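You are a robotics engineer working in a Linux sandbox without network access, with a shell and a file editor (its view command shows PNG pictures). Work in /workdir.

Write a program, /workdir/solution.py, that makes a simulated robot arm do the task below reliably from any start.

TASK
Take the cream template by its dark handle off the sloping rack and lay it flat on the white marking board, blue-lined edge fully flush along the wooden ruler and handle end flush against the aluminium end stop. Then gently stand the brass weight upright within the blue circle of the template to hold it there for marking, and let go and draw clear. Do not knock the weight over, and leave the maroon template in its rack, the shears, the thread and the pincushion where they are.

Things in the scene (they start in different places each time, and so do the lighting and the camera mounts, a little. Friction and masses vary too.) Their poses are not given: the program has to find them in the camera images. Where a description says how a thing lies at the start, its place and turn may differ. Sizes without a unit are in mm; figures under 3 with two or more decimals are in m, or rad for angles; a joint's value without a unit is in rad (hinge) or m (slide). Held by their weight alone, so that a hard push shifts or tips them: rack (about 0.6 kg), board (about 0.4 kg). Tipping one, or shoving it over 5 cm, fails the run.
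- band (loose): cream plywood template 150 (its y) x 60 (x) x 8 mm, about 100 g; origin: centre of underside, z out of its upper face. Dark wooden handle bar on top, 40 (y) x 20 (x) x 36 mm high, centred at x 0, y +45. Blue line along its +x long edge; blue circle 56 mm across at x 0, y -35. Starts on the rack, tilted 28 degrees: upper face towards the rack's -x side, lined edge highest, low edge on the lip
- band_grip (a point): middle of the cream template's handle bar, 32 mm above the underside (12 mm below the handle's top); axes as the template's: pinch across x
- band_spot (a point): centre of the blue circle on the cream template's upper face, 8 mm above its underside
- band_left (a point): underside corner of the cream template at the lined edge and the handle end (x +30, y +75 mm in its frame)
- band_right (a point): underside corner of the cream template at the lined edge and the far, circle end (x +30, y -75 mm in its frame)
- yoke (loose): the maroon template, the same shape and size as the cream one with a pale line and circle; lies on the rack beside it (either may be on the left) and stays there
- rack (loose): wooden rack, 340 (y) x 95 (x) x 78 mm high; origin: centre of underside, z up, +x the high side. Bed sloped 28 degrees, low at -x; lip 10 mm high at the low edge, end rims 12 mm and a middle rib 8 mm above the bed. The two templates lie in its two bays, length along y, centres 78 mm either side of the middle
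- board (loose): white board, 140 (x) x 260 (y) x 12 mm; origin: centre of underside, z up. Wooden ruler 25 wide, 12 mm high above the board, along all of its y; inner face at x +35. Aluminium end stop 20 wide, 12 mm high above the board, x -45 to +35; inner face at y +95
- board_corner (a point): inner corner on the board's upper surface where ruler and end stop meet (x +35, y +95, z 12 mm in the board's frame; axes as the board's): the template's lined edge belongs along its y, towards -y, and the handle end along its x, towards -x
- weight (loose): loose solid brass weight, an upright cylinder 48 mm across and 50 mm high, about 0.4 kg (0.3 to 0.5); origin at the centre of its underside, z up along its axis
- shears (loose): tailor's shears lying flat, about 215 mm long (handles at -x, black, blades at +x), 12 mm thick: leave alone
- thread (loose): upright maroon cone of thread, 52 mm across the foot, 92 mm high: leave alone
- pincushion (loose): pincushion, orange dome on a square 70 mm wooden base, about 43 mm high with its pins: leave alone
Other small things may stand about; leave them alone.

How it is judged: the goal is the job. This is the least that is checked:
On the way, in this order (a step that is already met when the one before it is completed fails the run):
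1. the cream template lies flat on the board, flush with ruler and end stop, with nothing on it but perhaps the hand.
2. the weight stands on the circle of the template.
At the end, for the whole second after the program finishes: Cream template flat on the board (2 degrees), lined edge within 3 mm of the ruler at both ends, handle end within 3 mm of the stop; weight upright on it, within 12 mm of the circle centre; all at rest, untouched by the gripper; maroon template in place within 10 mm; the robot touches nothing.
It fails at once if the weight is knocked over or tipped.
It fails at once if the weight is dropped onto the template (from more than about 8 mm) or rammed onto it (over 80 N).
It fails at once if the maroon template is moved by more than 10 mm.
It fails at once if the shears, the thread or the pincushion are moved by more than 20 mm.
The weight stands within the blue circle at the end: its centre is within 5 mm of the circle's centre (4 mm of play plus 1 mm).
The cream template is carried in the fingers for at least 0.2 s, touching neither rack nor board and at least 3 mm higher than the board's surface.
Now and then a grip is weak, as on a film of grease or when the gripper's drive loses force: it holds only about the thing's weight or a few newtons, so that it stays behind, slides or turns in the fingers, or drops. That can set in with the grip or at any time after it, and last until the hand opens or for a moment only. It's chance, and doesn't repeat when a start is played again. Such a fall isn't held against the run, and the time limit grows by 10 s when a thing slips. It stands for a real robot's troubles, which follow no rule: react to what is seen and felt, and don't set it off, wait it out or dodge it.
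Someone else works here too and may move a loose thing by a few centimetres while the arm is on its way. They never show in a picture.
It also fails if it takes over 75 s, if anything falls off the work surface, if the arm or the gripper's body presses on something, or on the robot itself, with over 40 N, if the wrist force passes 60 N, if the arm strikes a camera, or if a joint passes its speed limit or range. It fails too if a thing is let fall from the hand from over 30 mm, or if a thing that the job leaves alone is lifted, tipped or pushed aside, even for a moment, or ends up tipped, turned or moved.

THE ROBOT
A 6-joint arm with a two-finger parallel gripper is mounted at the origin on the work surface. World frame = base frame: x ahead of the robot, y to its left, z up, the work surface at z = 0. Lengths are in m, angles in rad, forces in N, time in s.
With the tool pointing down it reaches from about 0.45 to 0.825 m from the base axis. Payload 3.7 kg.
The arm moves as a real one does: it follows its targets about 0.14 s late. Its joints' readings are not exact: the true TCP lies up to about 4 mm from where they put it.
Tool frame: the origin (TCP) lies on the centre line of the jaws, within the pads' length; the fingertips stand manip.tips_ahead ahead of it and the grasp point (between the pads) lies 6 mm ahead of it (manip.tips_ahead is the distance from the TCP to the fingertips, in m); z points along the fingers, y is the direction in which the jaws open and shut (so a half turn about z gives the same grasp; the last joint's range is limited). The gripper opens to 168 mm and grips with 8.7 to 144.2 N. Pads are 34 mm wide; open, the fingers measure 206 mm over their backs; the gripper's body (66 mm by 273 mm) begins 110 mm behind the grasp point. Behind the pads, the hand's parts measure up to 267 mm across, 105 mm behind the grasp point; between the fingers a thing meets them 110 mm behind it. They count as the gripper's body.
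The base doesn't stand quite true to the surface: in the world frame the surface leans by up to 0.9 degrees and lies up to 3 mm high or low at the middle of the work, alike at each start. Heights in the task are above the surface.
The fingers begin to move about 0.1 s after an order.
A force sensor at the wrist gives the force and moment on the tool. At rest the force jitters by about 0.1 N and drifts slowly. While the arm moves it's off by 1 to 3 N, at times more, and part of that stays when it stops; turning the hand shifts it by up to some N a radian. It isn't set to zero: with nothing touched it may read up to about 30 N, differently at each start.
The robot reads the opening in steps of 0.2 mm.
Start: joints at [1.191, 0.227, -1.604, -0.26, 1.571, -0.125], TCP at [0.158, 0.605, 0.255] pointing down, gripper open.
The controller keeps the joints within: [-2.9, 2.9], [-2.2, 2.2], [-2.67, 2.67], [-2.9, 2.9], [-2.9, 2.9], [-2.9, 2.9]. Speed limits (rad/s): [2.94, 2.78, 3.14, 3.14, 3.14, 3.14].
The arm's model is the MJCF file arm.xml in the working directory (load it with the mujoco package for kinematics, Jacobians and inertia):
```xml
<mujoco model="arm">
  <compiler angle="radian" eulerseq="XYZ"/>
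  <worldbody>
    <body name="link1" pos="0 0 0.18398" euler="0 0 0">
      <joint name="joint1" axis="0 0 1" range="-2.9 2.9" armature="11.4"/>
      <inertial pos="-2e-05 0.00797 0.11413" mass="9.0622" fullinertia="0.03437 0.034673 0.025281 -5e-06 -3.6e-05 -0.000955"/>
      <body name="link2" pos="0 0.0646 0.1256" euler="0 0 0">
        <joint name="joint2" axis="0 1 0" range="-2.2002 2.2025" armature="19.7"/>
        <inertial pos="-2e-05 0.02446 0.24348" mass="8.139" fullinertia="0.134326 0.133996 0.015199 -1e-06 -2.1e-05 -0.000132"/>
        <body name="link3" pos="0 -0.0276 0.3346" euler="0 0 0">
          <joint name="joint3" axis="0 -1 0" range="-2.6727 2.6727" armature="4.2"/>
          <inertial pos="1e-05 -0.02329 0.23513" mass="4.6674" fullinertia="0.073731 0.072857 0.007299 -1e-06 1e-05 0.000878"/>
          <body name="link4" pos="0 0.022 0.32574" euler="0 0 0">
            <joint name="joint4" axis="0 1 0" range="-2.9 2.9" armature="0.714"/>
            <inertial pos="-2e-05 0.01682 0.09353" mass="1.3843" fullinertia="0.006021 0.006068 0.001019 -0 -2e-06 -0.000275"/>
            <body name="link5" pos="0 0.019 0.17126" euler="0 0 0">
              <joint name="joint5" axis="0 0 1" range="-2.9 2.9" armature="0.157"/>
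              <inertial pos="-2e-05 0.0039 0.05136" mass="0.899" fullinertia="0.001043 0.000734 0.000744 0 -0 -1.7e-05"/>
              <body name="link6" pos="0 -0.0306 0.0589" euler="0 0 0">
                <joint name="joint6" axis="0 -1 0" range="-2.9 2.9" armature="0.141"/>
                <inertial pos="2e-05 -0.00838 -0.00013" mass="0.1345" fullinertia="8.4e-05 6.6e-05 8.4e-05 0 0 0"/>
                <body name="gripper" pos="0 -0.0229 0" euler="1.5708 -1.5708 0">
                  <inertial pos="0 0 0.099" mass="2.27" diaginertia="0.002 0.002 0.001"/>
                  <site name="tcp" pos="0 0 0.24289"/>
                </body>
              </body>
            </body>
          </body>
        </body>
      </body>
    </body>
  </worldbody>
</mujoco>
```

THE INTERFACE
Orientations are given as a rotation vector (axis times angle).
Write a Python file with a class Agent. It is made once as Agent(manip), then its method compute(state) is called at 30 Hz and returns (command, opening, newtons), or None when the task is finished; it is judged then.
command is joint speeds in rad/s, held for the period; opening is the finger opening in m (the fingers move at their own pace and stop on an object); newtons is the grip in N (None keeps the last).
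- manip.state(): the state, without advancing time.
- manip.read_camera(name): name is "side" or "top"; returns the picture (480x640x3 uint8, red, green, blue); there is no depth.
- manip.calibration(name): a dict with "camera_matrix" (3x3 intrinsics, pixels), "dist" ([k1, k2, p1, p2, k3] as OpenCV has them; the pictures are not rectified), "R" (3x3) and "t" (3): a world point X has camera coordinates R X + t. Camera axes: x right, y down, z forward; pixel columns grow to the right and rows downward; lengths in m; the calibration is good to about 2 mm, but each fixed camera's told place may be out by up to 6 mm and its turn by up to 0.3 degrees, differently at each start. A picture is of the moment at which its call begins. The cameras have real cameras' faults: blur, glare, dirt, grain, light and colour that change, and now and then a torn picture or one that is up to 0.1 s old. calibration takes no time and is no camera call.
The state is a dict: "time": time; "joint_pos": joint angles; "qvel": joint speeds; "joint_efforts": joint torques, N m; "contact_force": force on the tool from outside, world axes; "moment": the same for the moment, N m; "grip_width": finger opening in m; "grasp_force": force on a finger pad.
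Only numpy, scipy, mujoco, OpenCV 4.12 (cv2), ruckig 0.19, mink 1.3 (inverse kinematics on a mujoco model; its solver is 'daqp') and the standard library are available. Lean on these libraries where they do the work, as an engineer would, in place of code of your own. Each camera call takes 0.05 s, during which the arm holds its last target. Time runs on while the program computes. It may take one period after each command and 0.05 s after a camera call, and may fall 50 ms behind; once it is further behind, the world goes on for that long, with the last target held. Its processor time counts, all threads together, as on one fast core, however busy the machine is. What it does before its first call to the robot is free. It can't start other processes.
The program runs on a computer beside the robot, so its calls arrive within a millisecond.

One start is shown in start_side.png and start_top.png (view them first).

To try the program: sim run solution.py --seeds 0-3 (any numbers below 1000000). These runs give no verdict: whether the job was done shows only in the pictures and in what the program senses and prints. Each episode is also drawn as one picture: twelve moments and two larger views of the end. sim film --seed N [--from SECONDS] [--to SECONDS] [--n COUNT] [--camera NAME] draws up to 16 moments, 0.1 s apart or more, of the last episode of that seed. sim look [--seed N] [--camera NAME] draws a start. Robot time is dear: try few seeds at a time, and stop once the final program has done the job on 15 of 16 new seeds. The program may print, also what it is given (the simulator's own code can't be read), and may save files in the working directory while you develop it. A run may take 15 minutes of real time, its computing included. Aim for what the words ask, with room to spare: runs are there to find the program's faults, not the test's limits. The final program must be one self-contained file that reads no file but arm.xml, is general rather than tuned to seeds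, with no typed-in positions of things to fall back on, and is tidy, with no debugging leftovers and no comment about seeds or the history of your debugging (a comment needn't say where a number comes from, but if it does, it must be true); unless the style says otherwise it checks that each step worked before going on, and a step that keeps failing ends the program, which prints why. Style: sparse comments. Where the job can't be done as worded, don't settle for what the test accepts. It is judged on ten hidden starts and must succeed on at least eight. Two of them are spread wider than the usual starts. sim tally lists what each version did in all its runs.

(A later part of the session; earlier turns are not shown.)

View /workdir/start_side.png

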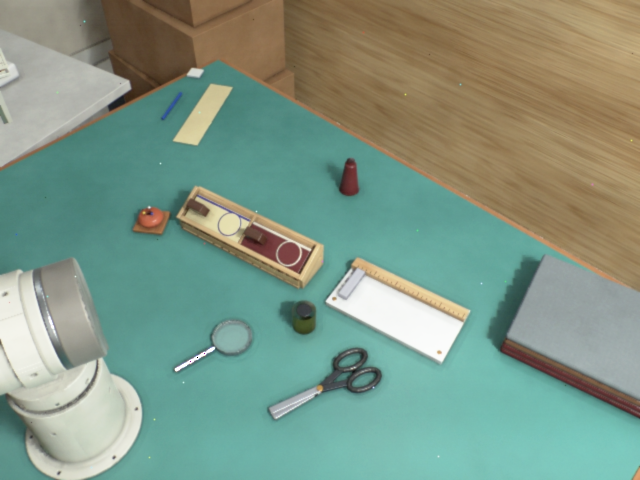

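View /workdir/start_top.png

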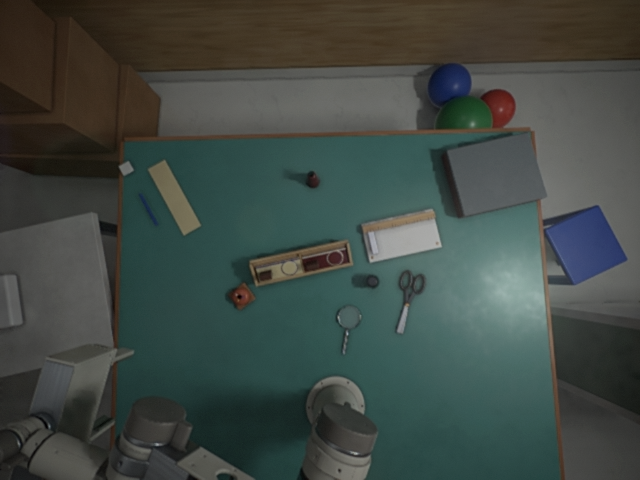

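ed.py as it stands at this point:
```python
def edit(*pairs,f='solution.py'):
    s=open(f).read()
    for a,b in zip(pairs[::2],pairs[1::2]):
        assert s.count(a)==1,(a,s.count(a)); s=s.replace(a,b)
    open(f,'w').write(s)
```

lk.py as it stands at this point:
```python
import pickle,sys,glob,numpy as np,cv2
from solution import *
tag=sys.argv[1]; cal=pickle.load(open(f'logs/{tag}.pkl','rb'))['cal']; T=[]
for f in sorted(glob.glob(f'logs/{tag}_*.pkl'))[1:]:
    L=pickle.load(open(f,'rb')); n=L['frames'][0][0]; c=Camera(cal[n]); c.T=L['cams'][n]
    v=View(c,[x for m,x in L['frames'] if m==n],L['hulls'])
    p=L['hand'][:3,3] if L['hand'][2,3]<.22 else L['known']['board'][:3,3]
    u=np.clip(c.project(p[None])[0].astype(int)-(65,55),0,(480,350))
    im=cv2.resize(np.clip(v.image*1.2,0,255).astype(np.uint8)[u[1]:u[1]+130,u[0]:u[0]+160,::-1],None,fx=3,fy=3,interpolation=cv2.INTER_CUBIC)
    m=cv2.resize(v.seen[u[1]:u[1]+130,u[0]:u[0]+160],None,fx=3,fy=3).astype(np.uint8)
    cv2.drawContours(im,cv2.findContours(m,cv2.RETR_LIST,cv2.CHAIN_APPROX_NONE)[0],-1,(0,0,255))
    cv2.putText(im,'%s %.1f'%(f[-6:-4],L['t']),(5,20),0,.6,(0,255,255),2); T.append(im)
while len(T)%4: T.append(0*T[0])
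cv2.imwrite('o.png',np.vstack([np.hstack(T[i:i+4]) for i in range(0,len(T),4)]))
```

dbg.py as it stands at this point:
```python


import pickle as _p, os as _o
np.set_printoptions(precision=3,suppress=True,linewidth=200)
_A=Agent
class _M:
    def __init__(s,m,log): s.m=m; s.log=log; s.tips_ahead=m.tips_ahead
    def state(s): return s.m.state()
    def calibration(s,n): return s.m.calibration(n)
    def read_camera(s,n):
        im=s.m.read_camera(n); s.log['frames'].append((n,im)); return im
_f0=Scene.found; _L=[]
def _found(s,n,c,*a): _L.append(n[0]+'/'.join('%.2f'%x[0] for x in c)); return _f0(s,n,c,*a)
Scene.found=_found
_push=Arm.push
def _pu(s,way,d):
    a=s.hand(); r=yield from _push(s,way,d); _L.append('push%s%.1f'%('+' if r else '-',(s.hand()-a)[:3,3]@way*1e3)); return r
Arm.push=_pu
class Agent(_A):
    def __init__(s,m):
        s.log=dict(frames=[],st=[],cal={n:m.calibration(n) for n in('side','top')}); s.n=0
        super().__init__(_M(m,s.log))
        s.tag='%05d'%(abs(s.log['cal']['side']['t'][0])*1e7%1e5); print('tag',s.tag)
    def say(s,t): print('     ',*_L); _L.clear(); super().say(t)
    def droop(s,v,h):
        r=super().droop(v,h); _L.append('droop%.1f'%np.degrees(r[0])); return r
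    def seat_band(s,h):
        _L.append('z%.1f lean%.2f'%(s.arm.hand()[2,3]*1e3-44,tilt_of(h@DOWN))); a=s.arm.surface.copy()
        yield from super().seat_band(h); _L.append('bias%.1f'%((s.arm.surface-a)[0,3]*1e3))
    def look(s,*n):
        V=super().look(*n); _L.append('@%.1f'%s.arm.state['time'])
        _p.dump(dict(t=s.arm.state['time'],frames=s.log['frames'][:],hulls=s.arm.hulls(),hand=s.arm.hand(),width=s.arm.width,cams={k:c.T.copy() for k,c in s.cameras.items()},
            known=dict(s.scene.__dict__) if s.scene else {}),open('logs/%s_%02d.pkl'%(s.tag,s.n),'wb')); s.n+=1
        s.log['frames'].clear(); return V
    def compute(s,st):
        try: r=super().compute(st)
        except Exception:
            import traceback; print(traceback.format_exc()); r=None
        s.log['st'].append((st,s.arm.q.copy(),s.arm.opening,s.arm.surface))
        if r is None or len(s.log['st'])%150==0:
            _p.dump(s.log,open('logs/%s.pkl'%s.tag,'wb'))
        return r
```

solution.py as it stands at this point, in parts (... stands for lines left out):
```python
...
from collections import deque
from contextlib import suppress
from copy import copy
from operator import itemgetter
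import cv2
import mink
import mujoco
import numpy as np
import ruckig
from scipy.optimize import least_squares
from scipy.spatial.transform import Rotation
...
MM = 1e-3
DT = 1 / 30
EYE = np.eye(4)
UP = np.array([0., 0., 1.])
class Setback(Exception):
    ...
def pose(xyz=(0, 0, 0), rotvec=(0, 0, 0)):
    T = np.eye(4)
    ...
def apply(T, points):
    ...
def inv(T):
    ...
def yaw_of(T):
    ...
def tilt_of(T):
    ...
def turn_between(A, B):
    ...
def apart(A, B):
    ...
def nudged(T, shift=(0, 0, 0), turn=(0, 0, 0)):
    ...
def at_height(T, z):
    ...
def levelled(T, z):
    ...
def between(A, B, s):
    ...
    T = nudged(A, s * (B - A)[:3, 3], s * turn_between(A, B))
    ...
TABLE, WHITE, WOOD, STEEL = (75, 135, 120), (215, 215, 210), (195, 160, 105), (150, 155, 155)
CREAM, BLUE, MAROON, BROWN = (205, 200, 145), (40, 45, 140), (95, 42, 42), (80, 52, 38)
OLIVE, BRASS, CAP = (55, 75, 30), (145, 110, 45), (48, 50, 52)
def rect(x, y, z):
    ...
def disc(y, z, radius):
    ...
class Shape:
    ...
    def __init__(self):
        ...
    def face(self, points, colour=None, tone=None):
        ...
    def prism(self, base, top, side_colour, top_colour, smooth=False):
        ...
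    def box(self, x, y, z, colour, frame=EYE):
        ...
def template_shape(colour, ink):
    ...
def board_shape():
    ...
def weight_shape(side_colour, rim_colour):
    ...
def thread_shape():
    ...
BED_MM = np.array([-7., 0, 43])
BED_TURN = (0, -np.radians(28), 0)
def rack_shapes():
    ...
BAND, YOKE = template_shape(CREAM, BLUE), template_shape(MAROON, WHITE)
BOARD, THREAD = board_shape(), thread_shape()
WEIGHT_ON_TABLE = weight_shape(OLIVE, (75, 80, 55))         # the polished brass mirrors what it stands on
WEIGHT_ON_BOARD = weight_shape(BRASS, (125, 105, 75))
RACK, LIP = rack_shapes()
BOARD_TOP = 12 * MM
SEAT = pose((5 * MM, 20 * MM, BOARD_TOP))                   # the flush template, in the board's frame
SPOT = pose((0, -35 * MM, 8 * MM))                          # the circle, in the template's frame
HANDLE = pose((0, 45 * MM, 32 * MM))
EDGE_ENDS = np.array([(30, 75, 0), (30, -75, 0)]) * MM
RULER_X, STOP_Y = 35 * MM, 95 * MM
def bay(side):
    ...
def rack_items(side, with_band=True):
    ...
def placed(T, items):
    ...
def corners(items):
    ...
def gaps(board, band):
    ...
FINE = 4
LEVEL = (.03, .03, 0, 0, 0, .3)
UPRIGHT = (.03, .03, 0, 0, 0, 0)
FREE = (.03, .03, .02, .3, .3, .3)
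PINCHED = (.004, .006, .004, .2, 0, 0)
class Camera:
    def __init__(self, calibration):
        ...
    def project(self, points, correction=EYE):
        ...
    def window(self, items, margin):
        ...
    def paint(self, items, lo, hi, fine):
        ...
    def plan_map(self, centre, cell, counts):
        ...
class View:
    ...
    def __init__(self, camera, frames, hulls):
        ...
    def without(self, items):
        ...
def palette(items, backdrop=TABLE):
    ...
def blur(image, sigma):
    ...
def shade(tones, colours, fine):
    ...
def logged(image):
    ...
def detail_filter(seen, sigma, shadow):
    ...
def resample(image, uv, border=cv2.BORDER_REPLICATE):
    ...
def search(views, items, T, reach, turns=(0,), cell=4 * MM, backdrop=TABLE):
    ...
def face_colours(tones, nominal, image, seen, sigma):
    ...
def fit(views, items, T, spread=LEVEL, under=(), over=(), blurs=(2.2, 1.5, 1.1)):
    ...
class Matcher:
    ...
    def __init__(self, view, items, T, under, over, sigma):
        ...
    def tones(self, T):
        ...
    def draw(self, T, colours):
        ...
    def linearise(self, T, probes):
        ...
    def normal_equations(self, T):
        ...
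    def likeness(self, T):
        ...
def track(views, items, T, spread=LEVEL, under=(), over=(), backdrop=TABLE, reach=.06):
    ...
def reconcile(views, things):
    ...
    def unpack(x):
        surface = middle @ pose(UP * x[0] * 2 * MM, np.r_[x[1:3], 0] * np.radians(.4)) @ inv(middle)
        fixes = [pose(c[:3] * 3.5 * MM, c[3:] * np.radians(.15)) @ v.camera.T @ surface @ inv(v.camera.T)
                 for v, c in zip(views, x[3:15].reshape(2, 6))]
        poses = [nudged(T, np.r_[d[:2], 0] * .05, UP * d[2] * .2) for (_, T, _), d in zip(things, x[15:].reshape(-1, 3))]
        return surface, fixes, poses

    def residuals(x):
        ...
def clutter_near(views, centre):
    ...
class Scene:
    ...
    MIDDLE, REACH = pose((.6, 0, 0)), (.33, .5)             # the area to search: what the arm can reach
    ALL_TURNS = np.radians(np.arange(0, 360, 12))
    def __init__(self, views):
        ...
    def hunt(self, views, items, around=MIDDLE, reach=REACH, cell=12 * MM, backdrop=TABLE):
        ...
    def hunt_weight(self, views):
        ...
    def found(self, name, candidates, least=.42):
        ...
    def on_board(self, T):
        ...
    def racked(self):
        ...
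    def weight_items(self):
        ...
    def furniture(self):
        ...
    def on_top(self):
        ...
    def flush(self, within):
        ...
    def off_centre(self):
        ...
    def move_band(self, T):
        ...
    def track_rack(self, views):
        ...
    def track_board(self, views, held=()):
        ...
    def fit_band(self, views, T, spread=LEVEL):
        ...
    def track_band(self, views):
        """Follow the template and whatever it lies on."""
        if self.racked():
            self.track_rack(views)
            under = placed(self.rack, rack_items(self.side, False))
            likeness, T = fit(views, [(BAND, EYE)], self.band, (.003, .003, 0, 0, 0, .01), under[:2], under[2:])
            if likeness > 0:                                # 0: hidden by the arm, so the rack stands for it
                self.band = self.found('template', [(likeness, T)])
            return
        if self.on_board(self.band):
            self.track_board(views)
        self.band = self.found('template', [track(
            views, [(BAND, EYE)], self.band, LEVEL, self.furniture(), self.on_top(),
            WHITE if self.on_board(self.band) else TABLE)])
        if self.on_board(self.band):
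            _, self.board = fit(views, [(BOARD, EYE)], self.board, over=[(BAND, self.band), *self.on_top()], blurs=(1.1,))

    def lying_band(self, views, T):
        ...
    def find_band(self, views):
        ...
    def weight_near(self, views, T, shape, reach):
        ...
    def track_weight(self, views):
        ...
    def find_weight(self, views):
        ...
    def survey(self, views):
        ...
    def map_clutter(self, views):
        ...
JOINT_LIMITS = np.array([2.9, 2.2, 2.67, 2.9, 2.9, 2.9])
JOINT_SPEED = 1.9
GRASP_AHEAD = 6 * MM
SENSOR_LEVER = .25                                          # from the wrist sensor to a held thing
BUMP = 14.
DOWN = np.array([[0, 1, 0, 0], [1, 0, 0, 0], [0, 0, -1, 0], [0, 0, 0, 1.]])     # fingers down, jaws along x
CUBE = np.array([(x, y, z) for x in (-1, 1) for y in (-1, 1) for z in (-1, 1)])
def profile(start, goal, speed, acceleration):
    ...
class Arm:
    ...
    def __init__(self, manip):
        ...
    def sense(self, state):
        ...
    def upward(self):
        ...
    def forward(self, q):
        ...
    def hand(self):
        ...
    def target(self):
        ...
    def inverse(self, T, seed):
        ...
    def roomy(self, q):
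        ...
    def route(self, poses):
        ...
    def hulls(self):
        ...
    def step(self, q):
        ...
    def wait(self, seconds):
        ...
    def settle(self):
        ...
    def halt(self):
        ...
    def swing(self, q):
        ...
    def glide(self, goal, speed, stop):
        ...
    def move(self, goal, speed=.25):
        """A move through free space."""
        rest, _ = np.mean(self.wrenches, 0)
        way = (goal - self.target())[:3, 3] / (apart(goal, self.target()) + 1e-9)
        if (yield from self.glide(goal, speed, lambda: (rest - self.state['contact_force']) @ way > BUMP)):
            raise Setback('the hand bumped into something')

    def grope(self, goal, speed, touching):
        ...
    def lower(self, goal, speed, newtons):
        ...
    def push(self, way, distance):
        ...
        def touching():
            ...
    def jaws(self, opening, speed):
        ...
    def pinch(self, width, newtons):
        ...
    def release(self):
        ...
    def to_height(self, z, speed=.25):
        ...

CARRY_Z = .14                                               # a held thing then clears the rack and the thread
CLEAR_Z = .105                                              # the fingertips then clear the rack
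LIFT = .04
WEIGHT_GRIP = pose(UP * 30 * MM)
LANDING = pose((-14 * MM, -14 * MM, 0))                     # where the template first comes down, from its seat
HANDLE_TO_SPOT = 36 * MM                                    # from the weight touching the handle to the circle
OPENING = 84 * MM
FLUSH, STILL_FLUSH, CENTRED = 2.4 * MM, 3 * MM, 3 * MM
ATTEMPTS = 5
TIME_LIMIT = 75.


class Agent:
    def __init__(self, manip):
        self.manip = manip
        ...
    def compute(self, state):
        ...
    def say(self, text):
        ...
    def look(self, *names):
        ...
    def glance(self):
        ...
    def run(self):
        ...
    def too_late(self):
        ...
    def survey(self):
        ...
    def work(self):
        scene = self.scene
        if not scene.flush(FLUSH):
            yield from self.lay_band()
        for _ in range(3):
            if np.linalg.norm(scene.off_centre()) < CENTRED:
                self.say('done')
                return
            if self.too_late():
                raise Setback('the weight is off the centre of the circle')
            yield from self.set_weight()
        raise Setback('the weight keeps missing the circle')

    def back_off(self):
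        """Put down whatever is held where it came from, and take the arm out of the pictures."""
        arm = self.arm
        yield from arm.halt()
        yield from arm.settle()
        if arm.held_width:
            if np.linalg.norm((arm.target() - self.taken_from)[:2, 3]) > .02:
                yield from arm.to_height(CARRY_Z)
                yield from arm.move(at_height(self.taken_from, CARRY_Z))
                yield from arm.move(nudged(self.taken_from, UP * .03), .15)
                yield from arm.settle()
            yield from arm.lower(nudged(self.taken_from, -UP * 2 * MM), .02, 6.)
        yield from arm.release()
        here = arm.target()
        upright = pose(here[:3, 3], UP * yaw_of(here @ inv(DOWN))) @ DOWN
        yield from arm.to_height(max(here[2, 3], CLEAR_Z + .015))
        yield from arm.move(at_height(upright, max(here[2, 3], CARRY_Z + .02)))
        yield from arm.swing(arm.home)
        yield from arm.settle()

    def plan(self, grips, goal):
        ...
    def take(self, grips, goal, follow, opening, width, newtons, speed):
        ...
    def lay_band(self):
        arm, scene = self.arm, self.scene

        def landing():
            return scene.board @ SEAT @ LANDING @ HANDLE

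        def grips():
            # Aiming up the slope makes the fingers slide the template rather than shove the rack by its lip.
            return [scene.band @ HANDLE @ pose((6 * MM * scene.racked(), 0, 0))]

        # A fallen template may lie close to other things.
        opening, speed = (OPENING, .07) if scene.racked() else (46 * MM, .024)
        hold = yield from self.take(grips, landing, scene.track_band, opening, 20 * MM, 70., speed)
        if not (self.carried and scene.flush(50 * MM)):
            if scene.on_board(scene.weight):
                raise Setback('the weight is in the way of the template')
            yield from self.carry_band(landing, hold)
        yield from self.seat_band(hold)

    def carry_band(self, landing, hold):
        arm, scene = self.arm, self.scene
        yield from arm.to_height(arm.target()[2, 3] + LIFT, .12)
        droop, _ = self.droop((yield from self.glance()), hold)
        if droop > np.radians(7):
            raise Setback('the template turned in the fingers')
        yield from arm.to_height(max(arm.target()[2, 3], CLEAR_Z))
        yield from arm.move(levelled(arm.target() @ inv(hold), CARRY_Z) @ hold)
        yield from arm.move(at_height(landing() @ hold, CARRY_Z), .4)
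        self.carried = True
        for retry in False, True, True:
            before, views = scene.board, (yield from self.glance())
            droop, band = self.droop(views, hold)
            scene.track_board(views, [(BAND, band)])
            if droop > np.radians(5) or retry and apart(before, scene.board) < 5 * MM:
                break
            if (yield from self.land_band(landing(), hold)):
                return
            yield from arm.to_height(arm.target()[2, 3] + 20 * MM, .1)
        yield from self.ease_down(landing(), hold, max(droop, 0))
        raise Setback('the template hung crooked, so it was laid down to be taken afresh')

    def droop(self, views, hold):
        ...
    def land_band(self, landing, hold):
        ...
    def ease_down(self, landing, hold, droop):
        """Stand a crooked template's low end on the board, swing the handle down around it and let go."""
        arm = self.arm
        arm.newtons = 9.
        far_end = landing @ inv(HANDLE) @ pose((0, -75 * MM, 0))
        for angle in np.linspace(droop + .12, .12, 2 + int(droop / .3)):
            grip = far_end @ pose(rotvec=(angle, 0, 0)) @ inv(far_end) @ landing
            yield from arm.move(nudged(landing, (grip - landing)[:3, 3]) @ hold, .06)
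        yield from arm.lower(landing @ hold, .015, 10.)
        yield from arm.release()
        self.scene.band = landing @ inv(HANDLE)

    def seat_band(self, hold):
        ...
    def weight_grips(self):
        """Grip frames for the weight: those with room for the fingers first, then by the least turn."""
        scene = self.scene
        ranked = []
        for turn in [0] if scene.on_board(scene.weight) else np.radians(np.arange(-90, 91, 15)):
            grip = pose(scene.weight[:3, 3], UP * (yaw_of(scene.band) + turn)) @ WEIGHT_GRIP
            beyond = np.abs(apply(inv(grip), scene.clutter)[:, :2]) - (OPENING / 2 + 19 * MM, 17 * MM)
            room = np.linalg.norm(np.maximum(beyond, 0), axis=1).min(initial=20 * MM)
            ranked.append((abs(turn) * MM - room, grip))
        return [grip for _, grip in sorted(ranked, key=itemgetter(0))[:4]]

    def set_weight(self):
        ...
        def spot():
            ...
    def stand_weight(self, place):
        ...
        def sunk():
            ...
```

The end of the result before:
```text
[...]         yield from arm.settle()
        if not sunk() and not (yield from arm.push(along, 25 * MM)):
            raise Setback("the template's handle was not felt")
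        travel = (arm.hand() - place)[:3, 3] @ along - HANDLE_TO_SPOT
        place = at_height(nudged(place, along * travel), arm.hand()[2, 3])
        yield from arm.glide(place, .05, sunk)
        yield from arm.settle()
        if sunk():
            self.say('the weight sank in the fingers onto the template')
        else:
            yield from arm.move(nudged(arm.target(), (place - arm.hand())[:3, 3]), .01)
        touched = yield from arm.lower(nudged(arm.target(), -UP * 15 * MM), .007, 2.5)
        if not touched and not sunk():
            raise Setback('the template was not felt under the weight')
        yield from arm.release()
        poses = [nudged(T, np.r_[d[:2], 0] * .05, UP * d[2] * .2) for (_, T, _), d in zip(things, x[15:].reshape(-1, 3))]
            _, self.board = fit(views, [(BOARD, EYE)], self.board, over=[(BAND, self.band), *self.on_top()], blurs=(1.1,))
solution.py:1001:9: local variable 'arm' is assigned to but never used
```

```bash
cd /workdir; python - <<'E'
from ed import edit
edit("""        arm, scene = self.arm, self.scene

        def landing():""","""        scene = self.scene

        def landing():""",
"""            _, self.board = fit(views, [(BOARD, EYE)], self.board, over=[(BAND, self.band), *self.on_top()], blurs=(1.1,))""",
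"""            load = [(BAND, self.band), *self.on_top()]
            _, self.board = fit(views, [(BOARD, EYE)], self.board, over=load, blurs=(1.1,))""",
"""        poses = [nudged(T, np.r_[d[:2], 0] * .05, UP * d[2] * .2) for (_, T, _), d in zip(things, x[15:].reshape(-1, 3))]""",
"""        poses = [nudged(T, np.r_[d[:2], 0] * .05, UP * d[2] * .2)
                 for (_, T, _), d in zip(things, x[15:].reshape(-1, 3))]""",
"""            raise Setback('the template turned in the fingers')""","""            arm.newtons = LIGHT_GRIP
            raise Setback('the template turned in the fingers')""",
"        arm.newtons = 9.\n","        arm.newtons = LIGHT_GRIP\n",
"OPENING = 84 * MM\n","OPENING = 84 * MM\nLIGHT_GRIP = 9.                                             # lets the template turn back level as it is put down\n")
E
python -m pyflakes solution.py; awk 'length>120' solution.py; md5sum solution.py; time sim run solution.py --seeds 100-107
```

```text
65d2839f0a0683a6b33e1d4b7d5e02e1  solution.py
seed 100: ran (43.44 s, 3.88 s of it while the program computed)
  peaks (forces smoothed over 0.04 s; joint_speed as a share of its limit): {'wrist_N': 7.08, 'joint_speed': 0.66}
  printed:
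     24.0 s: template laid; gaps at the ruler and the stop [ 0.5 -0.6  0.4] mm
     41.7 s: weight set down [1.1 0.3] mm from the circle's centre
     41.7 s: done
seed 101: ran (45.95 s, 3.55 s of it while the program computed)
  peaks (forces smoothed over 0.04 s; joint_speed as a share of its limit): {'wrist_N': 7.93, 'joint_speed': 0.67}
  printed:
     26.2 s: template laid; gaps at the ruler and the stop [ 0.4 -0.1  0.4] mm
     44.2 s: weight set down [1.6 0.7] mm from the circle's centre
     44.2 s: done
seed 102: ran (44.63 s, 4.2 s of it while the program computed)
  peaks (forces smoothed over 0.04 s; joint_speed as a share of its limit): {'wrist_N': 11.12, 'joint_speed': 0.66}; upsets: ['board was moved 26 mm at 3.7 s']
  printed:
     25.2 s: template laid; gaps at the ruler and the stop [-0.2 -0.7  0.5] mm
     42.9 s: weight set down [0.2 0.2] mm from the circle's centre
     42.9 s: done
seed 103: ran (43.74 s, 4.01 s of it while the program computed)
  peaks (forces smoothed over 0.04 s; joint_speed as a share of its limit): {'wrist_N': 10.28, 'joint_speed': 0.67}; upsets: ['board was moved 18 mm at 3.6 s']
  printed:
     24.7 s: template laid; gaps at the ruler and the stop [ 0.5  0.  -0.1] mm
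     42.0 s: weight set down [0.4 0.5] mm from the circle's centre
     42.0 s: done
seed 104: stopped at 75.00 s: out of time (75.0 s, 8.17 s of it while the program computed)
  peaks (forces smoothed over 0.04 s; joint_speed as a share of its limit): {'wrist_N': 31.76, 'joint_speed': 0.66}
  printed:
      9.1 s: setback: the hand bumped into something
     21.7 s: setback: the hand bumped into something
     34.5 s: setback: the hand bumped into something
     63.1 s: template laid; gaps at the ruler and the stop [-0.1 -0.2  0.1] mm
seed 105: ran (43.64 s, 4.21 s of it while the program computed)
  peaks (forces smoothed over 0.04 s; joint_speed as a share of its limit): {'wrist_N': 10.52, 'joint_speed': 0.66}; upsets: ['board was moved 29 mm at 11.3 s']
  printed:
     24.8 s: template laid; gaps at the ruler and the stop [ 0.2 -0.6  0.1] mm
     41.9 s: weight set down [0.9 0.4] mm from the circle's centre
     41.9 s: done
seed 106: ran (45.64 s, 3.74 s of it while the program computed)
  peaks (forces smoothed over 0.04 s; joint_speed as a share of its limit): {'wrist_N': 10.27, 'joint_speed': 0.66}
  printed:
     24.5 s: template laid; gaps at the ruler and the stop [-0.1 -0.3  0. ] mm
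     44.0 s: weight set down [0.9 0.8] mm from the circle's centre
     44.0 s: done
seed 107: ran (44.04 s, 3.98 s of it while the program computed)
  peaks (forces smoothed over 0.04 s; joint_speed as a share of its limit): {'wrist_N': 11.11, 'joint_speed': 0.66}
  printed:
     24.4 s: template laid; gaps at the ruler and the stop [-0.4 -0.3  0.7] mm
     42.3 s: weight set down [1.2 0.1] mm from the circle's centre
     42.3 s: done
seed 100 drawn, picture: /workdir/pics/film_44_100.png
seed 101 drawn, picture: /workdir/pics/film_44_101.png
seed 102 drawn, picture: /workdir/pics/film_44_102.png
seed 103 drawn, picture: /workdir/pics/film_44_103.png
seed 104 drawn, picture: /workdir/pics/film_44_104.png
seed 105 drawn, picture: /workdir/pics/film_44_105.png
seed 106 drawn, picture: /workdir/pics/film_44_106.png
seed 107 drawn, picture: /workdir/pics/film_44_107.png
8 run

real	4m36.360s
user	0m0.037s
sys	0m0.000s
```

```bash
cd /workdir; sim film --seed 104 --from 6.5 --to 10 --n 8; sim film --seed 104 --from 7.5 --to 9.3 --n 4 --camera top; cat solution.py dbg.py | sed 's/if r is None or len/if st["time"]>11: r=None\n        if r is None or len/' > dev.py; ls -t pics | head -3
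```

View /workdir/pics/film_44_104.png

```text
picture: /workdir/pics/part_2_104.png
picture: /workdir/pics/part_3_104.png
part_3_104.png
part_2_104.png
film_44_107.png
```

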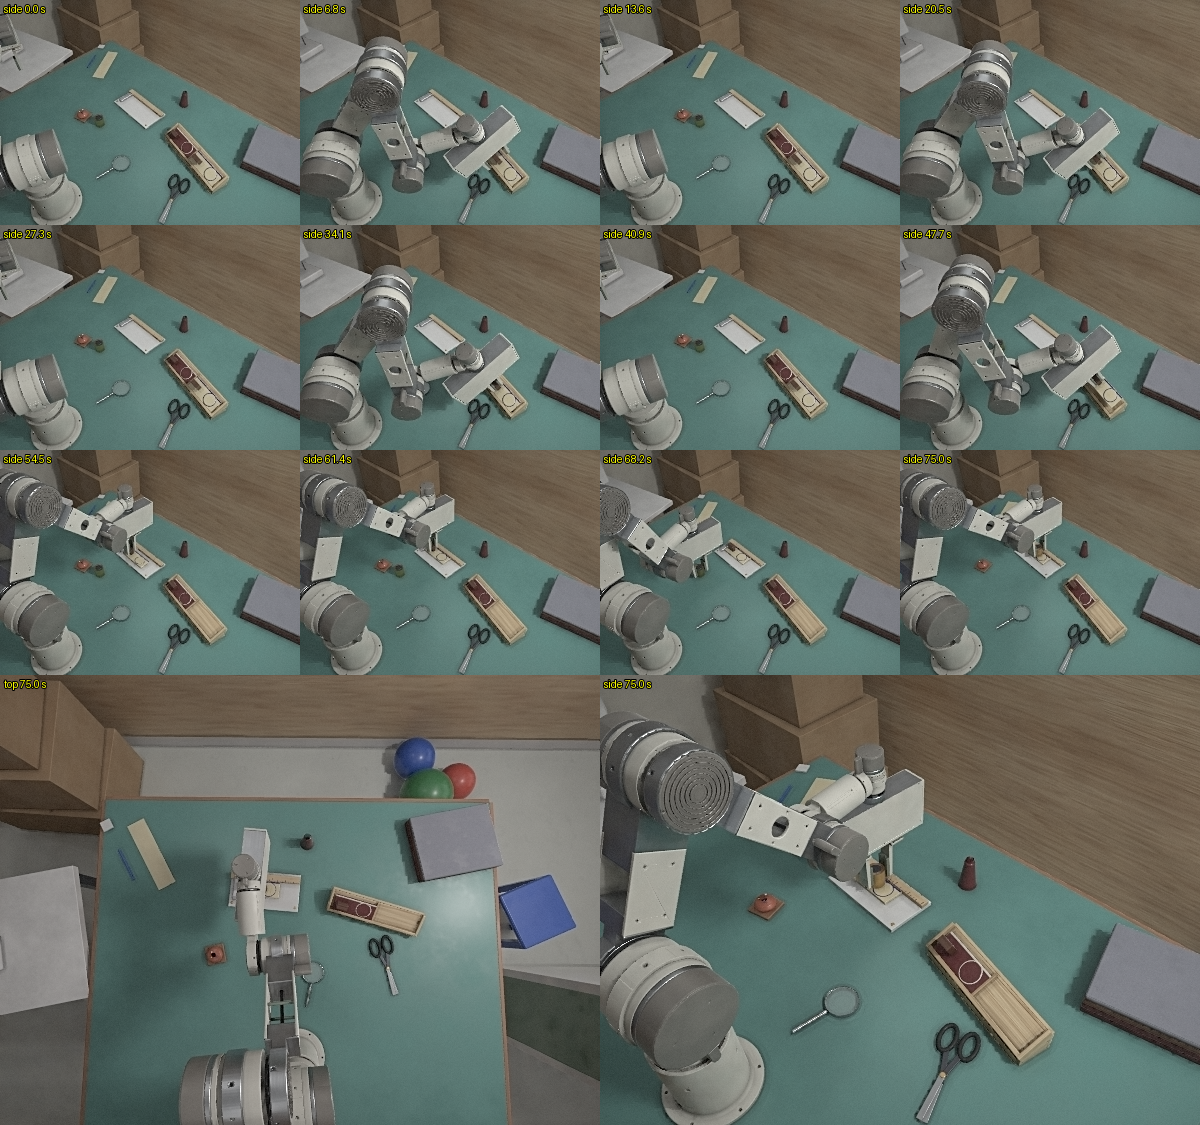

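```bash
cd /workdir; sim run dev.py --seeds 104 | tee a.txt; T=$(grep -o 'tag [0-9]*' a.txt | cut -c5-); python plot.py $T 5 11 p1.png; python lk.py $T
```

View /workdir/p1.png

```text
seed 104: ran (12.31 s, 1.59 s of it while the program computed)
  peaks (forces smoothed over 0.04 s; joint_speed as a share of its limit): {'wrist_N': 23.48, 'joint_speed': 0.66}
  printed:
    tag 69198
          @0.0 b0.93 r0.87 w0.77 @3.7 r0.88 t0.89
      8.0 s: setback: the hand bumped into something
seed 104 drawn, picture: /workdir/pics/film_45_104.png
1 run
```

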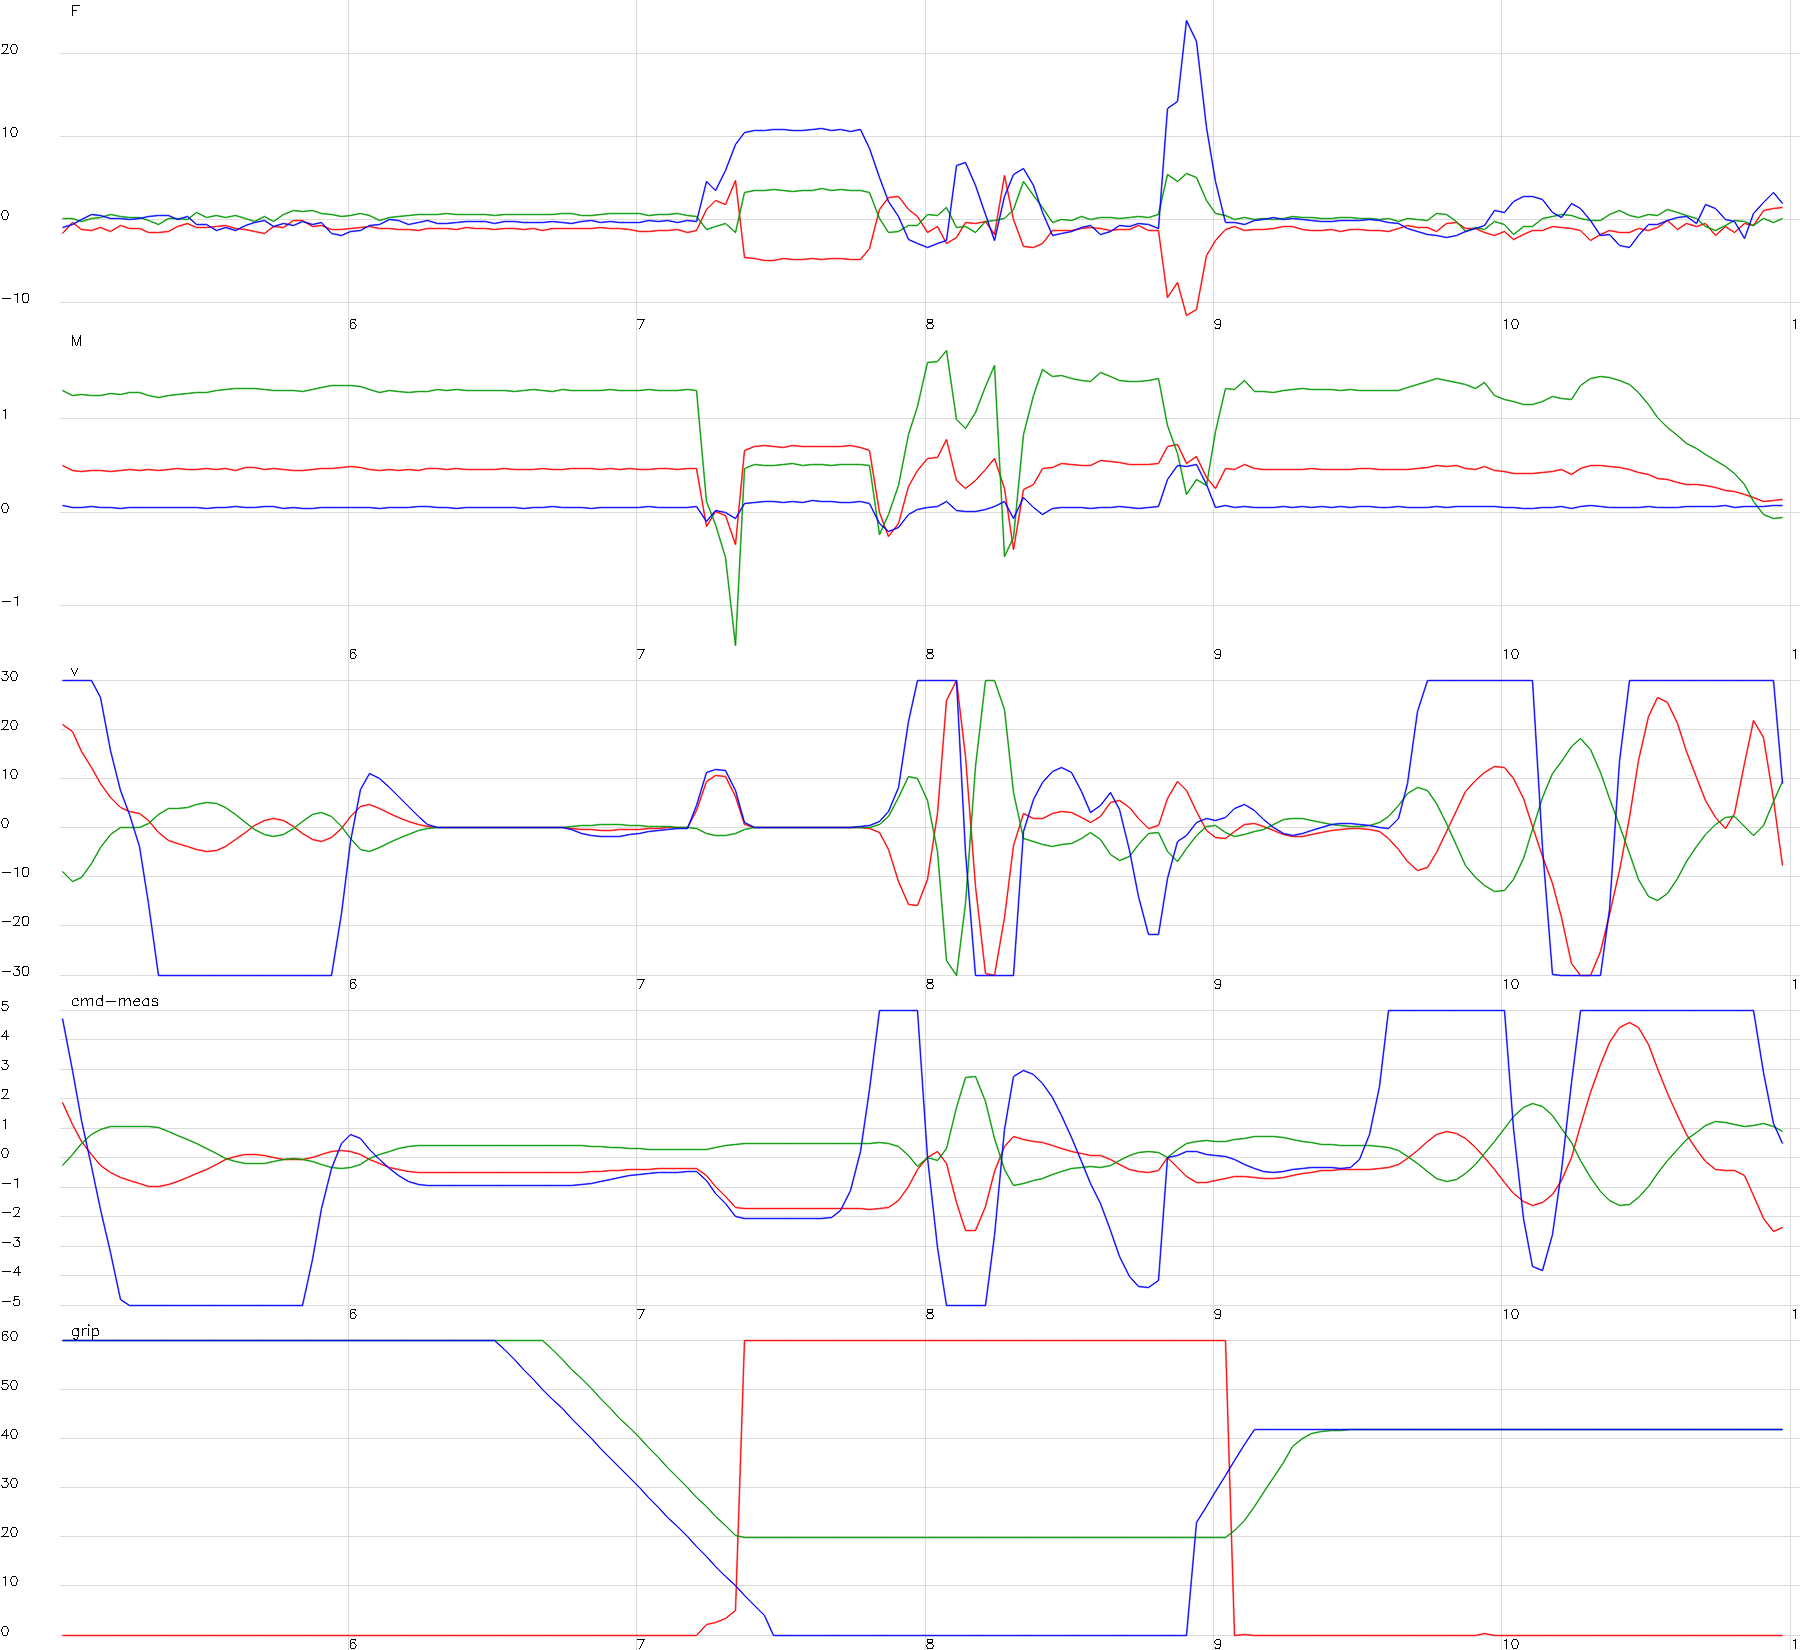

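```bash
cd /workdir; python - <<'E'
from ed import edit
edit('''        """A move through free space."""''','''        """A move through free space. Going up is not guarded: lifting off a support would feel like a bump."""''',
"        if (yield from self.glide(goal, speed, lambda: (rest - self.state['contact_force']) @ way > BUMP)):\n",
"""
        def bumped():
            return way[2] < .7 and (rest - self.state['contact_force']) @ way > BUMP

        if (yield from self.glide(goal, speed, bumped)):
""",
"pose((6 * MM * scene.racked()","pose((8 * MM * scene.racked()",
"-UP * 2 * MM), .02, 6.)","-UP * 2 * MM), .015, 5.)")
E
python -m pyflakes solution.py; md5sum solution.py; sim run solution.py --seeds 104; sim run solution.py --seeds 200-207
```

```text
ad2b1b5a592988919ce911f4c1334f26  solution.py
seed 104: ran (43.55 s, 3.68 s of it while the program computed)
  peaks (forces smoothed over 0.04 s; joint_speed as a share of its limit): {'wrist_N': 9.89, 'joint_speed': 0.66}
  printed:
     24.4 s: template laid; gaps at the ruler and the stop [-0.2 -0.2  0.1] mm
     41.8 s: weight set down [0.6 0. ] mm from the circle's centre
     41.8 s: done
seed 104 drawn, picture: /workdir/pics/film_46_104.png
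1 run
seed 200: ran (43.77 s, 3.9 s of it while the program computed)
  peaks (forces smoothed over 0.04 s; joint_speed as a share of its limit): {'wrist_N': 7.61, 'joint_speed': 0.65}
  printed:
     24.3 s: template laid; gaps at the ruler and the stop [-0.  0.  0.] mm
     42.1 s: weight set down [-0.3 -0. ] mm from the circle's centre
     42.1 s: done
seed 201: ran (43.72 s, 3.82 s of it while the program computed)
  peaks (forces smoothed over 0.04 s; joint_speed as a share of its limit): {'wrist_N': 7.15, 'joint_speed': 0.66}
  printed:
     24.4 s: template laid; gaps at the ruler and the stop [ 0.4 -0.5  0.2] mm
     42.0 s: weight set down [0.8 0.2] mm from the circle's centre
     42.0 s: done
seed 202: ran (45.17 s, 3.7 s of it while the program computed)
  peaks (forces smoothed over 0.04 s; joint_speed as a share of its limit): {'wrist_N': 17.06, 'joint_speed': 0.66}
  printed:
     23.6 s: template laid; gaps at the ruler and the stop [ 0.5 -0.   0.1] mm
     43.5 s: weight set down [0.7 0.4] mm from the circle's centre
     43.5 s: done
seed 203: ran (45.68 s, 4.45 s of it while the program computed)
  peaks (forces smoothed over 0.04 s; joint_speed as a share of its limit): {'wrist_N': 7.86, 'joint_speed': 0.66}; upsets: ['board was moved 23 mm at 13.4 s']
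  printed:
     26.4 s: template laid; gaps at the ruler and the stop [0.8 0.  0. ] mm
     44.0 s: weight set down [1.  0.9] mm from the circle's centre
     44.0 s: done
seed 204: ran (43.68 s, 4.14 s of it while the program computed)
  peaks (forces smoothed over 0.04 s; joint_speed as a share of its limit): {'wrist_N': 10.51, 'joint_speed': 0.66}
  printed:
     24.6 s: template laid; gaps at the ruler and the stop [-0.2 -0.7  0.6] mm
     41.9 s: weight set down [0.8 0. ] mm from the circle's centre
     41.9 s: done
seed 205: ran (44.0 s, 3.87 s of it while the program computed)
  peaks (forces smoothed over 0.04 s; joint_speed as a share of its limit): {'wrist_N': 10.72, 'joint_speed': 0.67}; upsets: ['board was moved 21 mm at 3.7 s']
  printed:
     24.6 s: template laid; gaps at the ruler and the stop [ 0.  -0.9  0.1] mm
     42.3 s: weight set down [-0.5  0. ] mm from the circle's centre
     42.3 s: done
seed 206: ran (44.03 s, 4.4 s of it while the program computed)
  peaks (forces smoothed over 0.04 s; joint_speed as a share of its limit): {'wrist_N': 8.64, 'joint_speed': 0.66}; upsets: ['board was moved 22 mm at 11.7 s']
  printed:
     24.8 s: template laid; gaps at the ruler and the stop [ 0.1 -0.2 -0.1] mm
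     42.3 s: weight set down [1.5 0.9] mm from the circle's centre
     42.3 s: done
seed 207: ran (43.49 s, 4.33 s of it while the program computed)
  peaks (forces smoothed over 0.04 s; joint_speed as a share of its limit): {'wrist_N': 9.61, 'joint_speed': 0.66}; upsets: ['board was moved 16 mm at 11.1 s']
  printed:
     24.4 s: template laid; gaps at the ruler and the stop [0.5 0.3 0.1] mm
     41.8 s: weight set down [-0.  -0.7] mm from the circle's centre
     41.8 s: done
seed 200 drawn, picture: /workdir/pics/film_54_200.png
seed 201 drawn, picture: /workdir/pics/film_54_201.png
seed 202 drawn, picture: /workdir/pics/film_54_202.png
seed 203 drawn, picture: /workdir/pics/film_54_203.png
seed 204 drawn, picture: /workdir/pics/film_54_204.png
seed 205 drawn, picture: /workdir/pics/film_54_205.png
seed 206 drawn, picture: /workdir/pics/film_54_206.png
seed 207 drawn, picture: /workdir/pics/film_54_207.png
8 run
```

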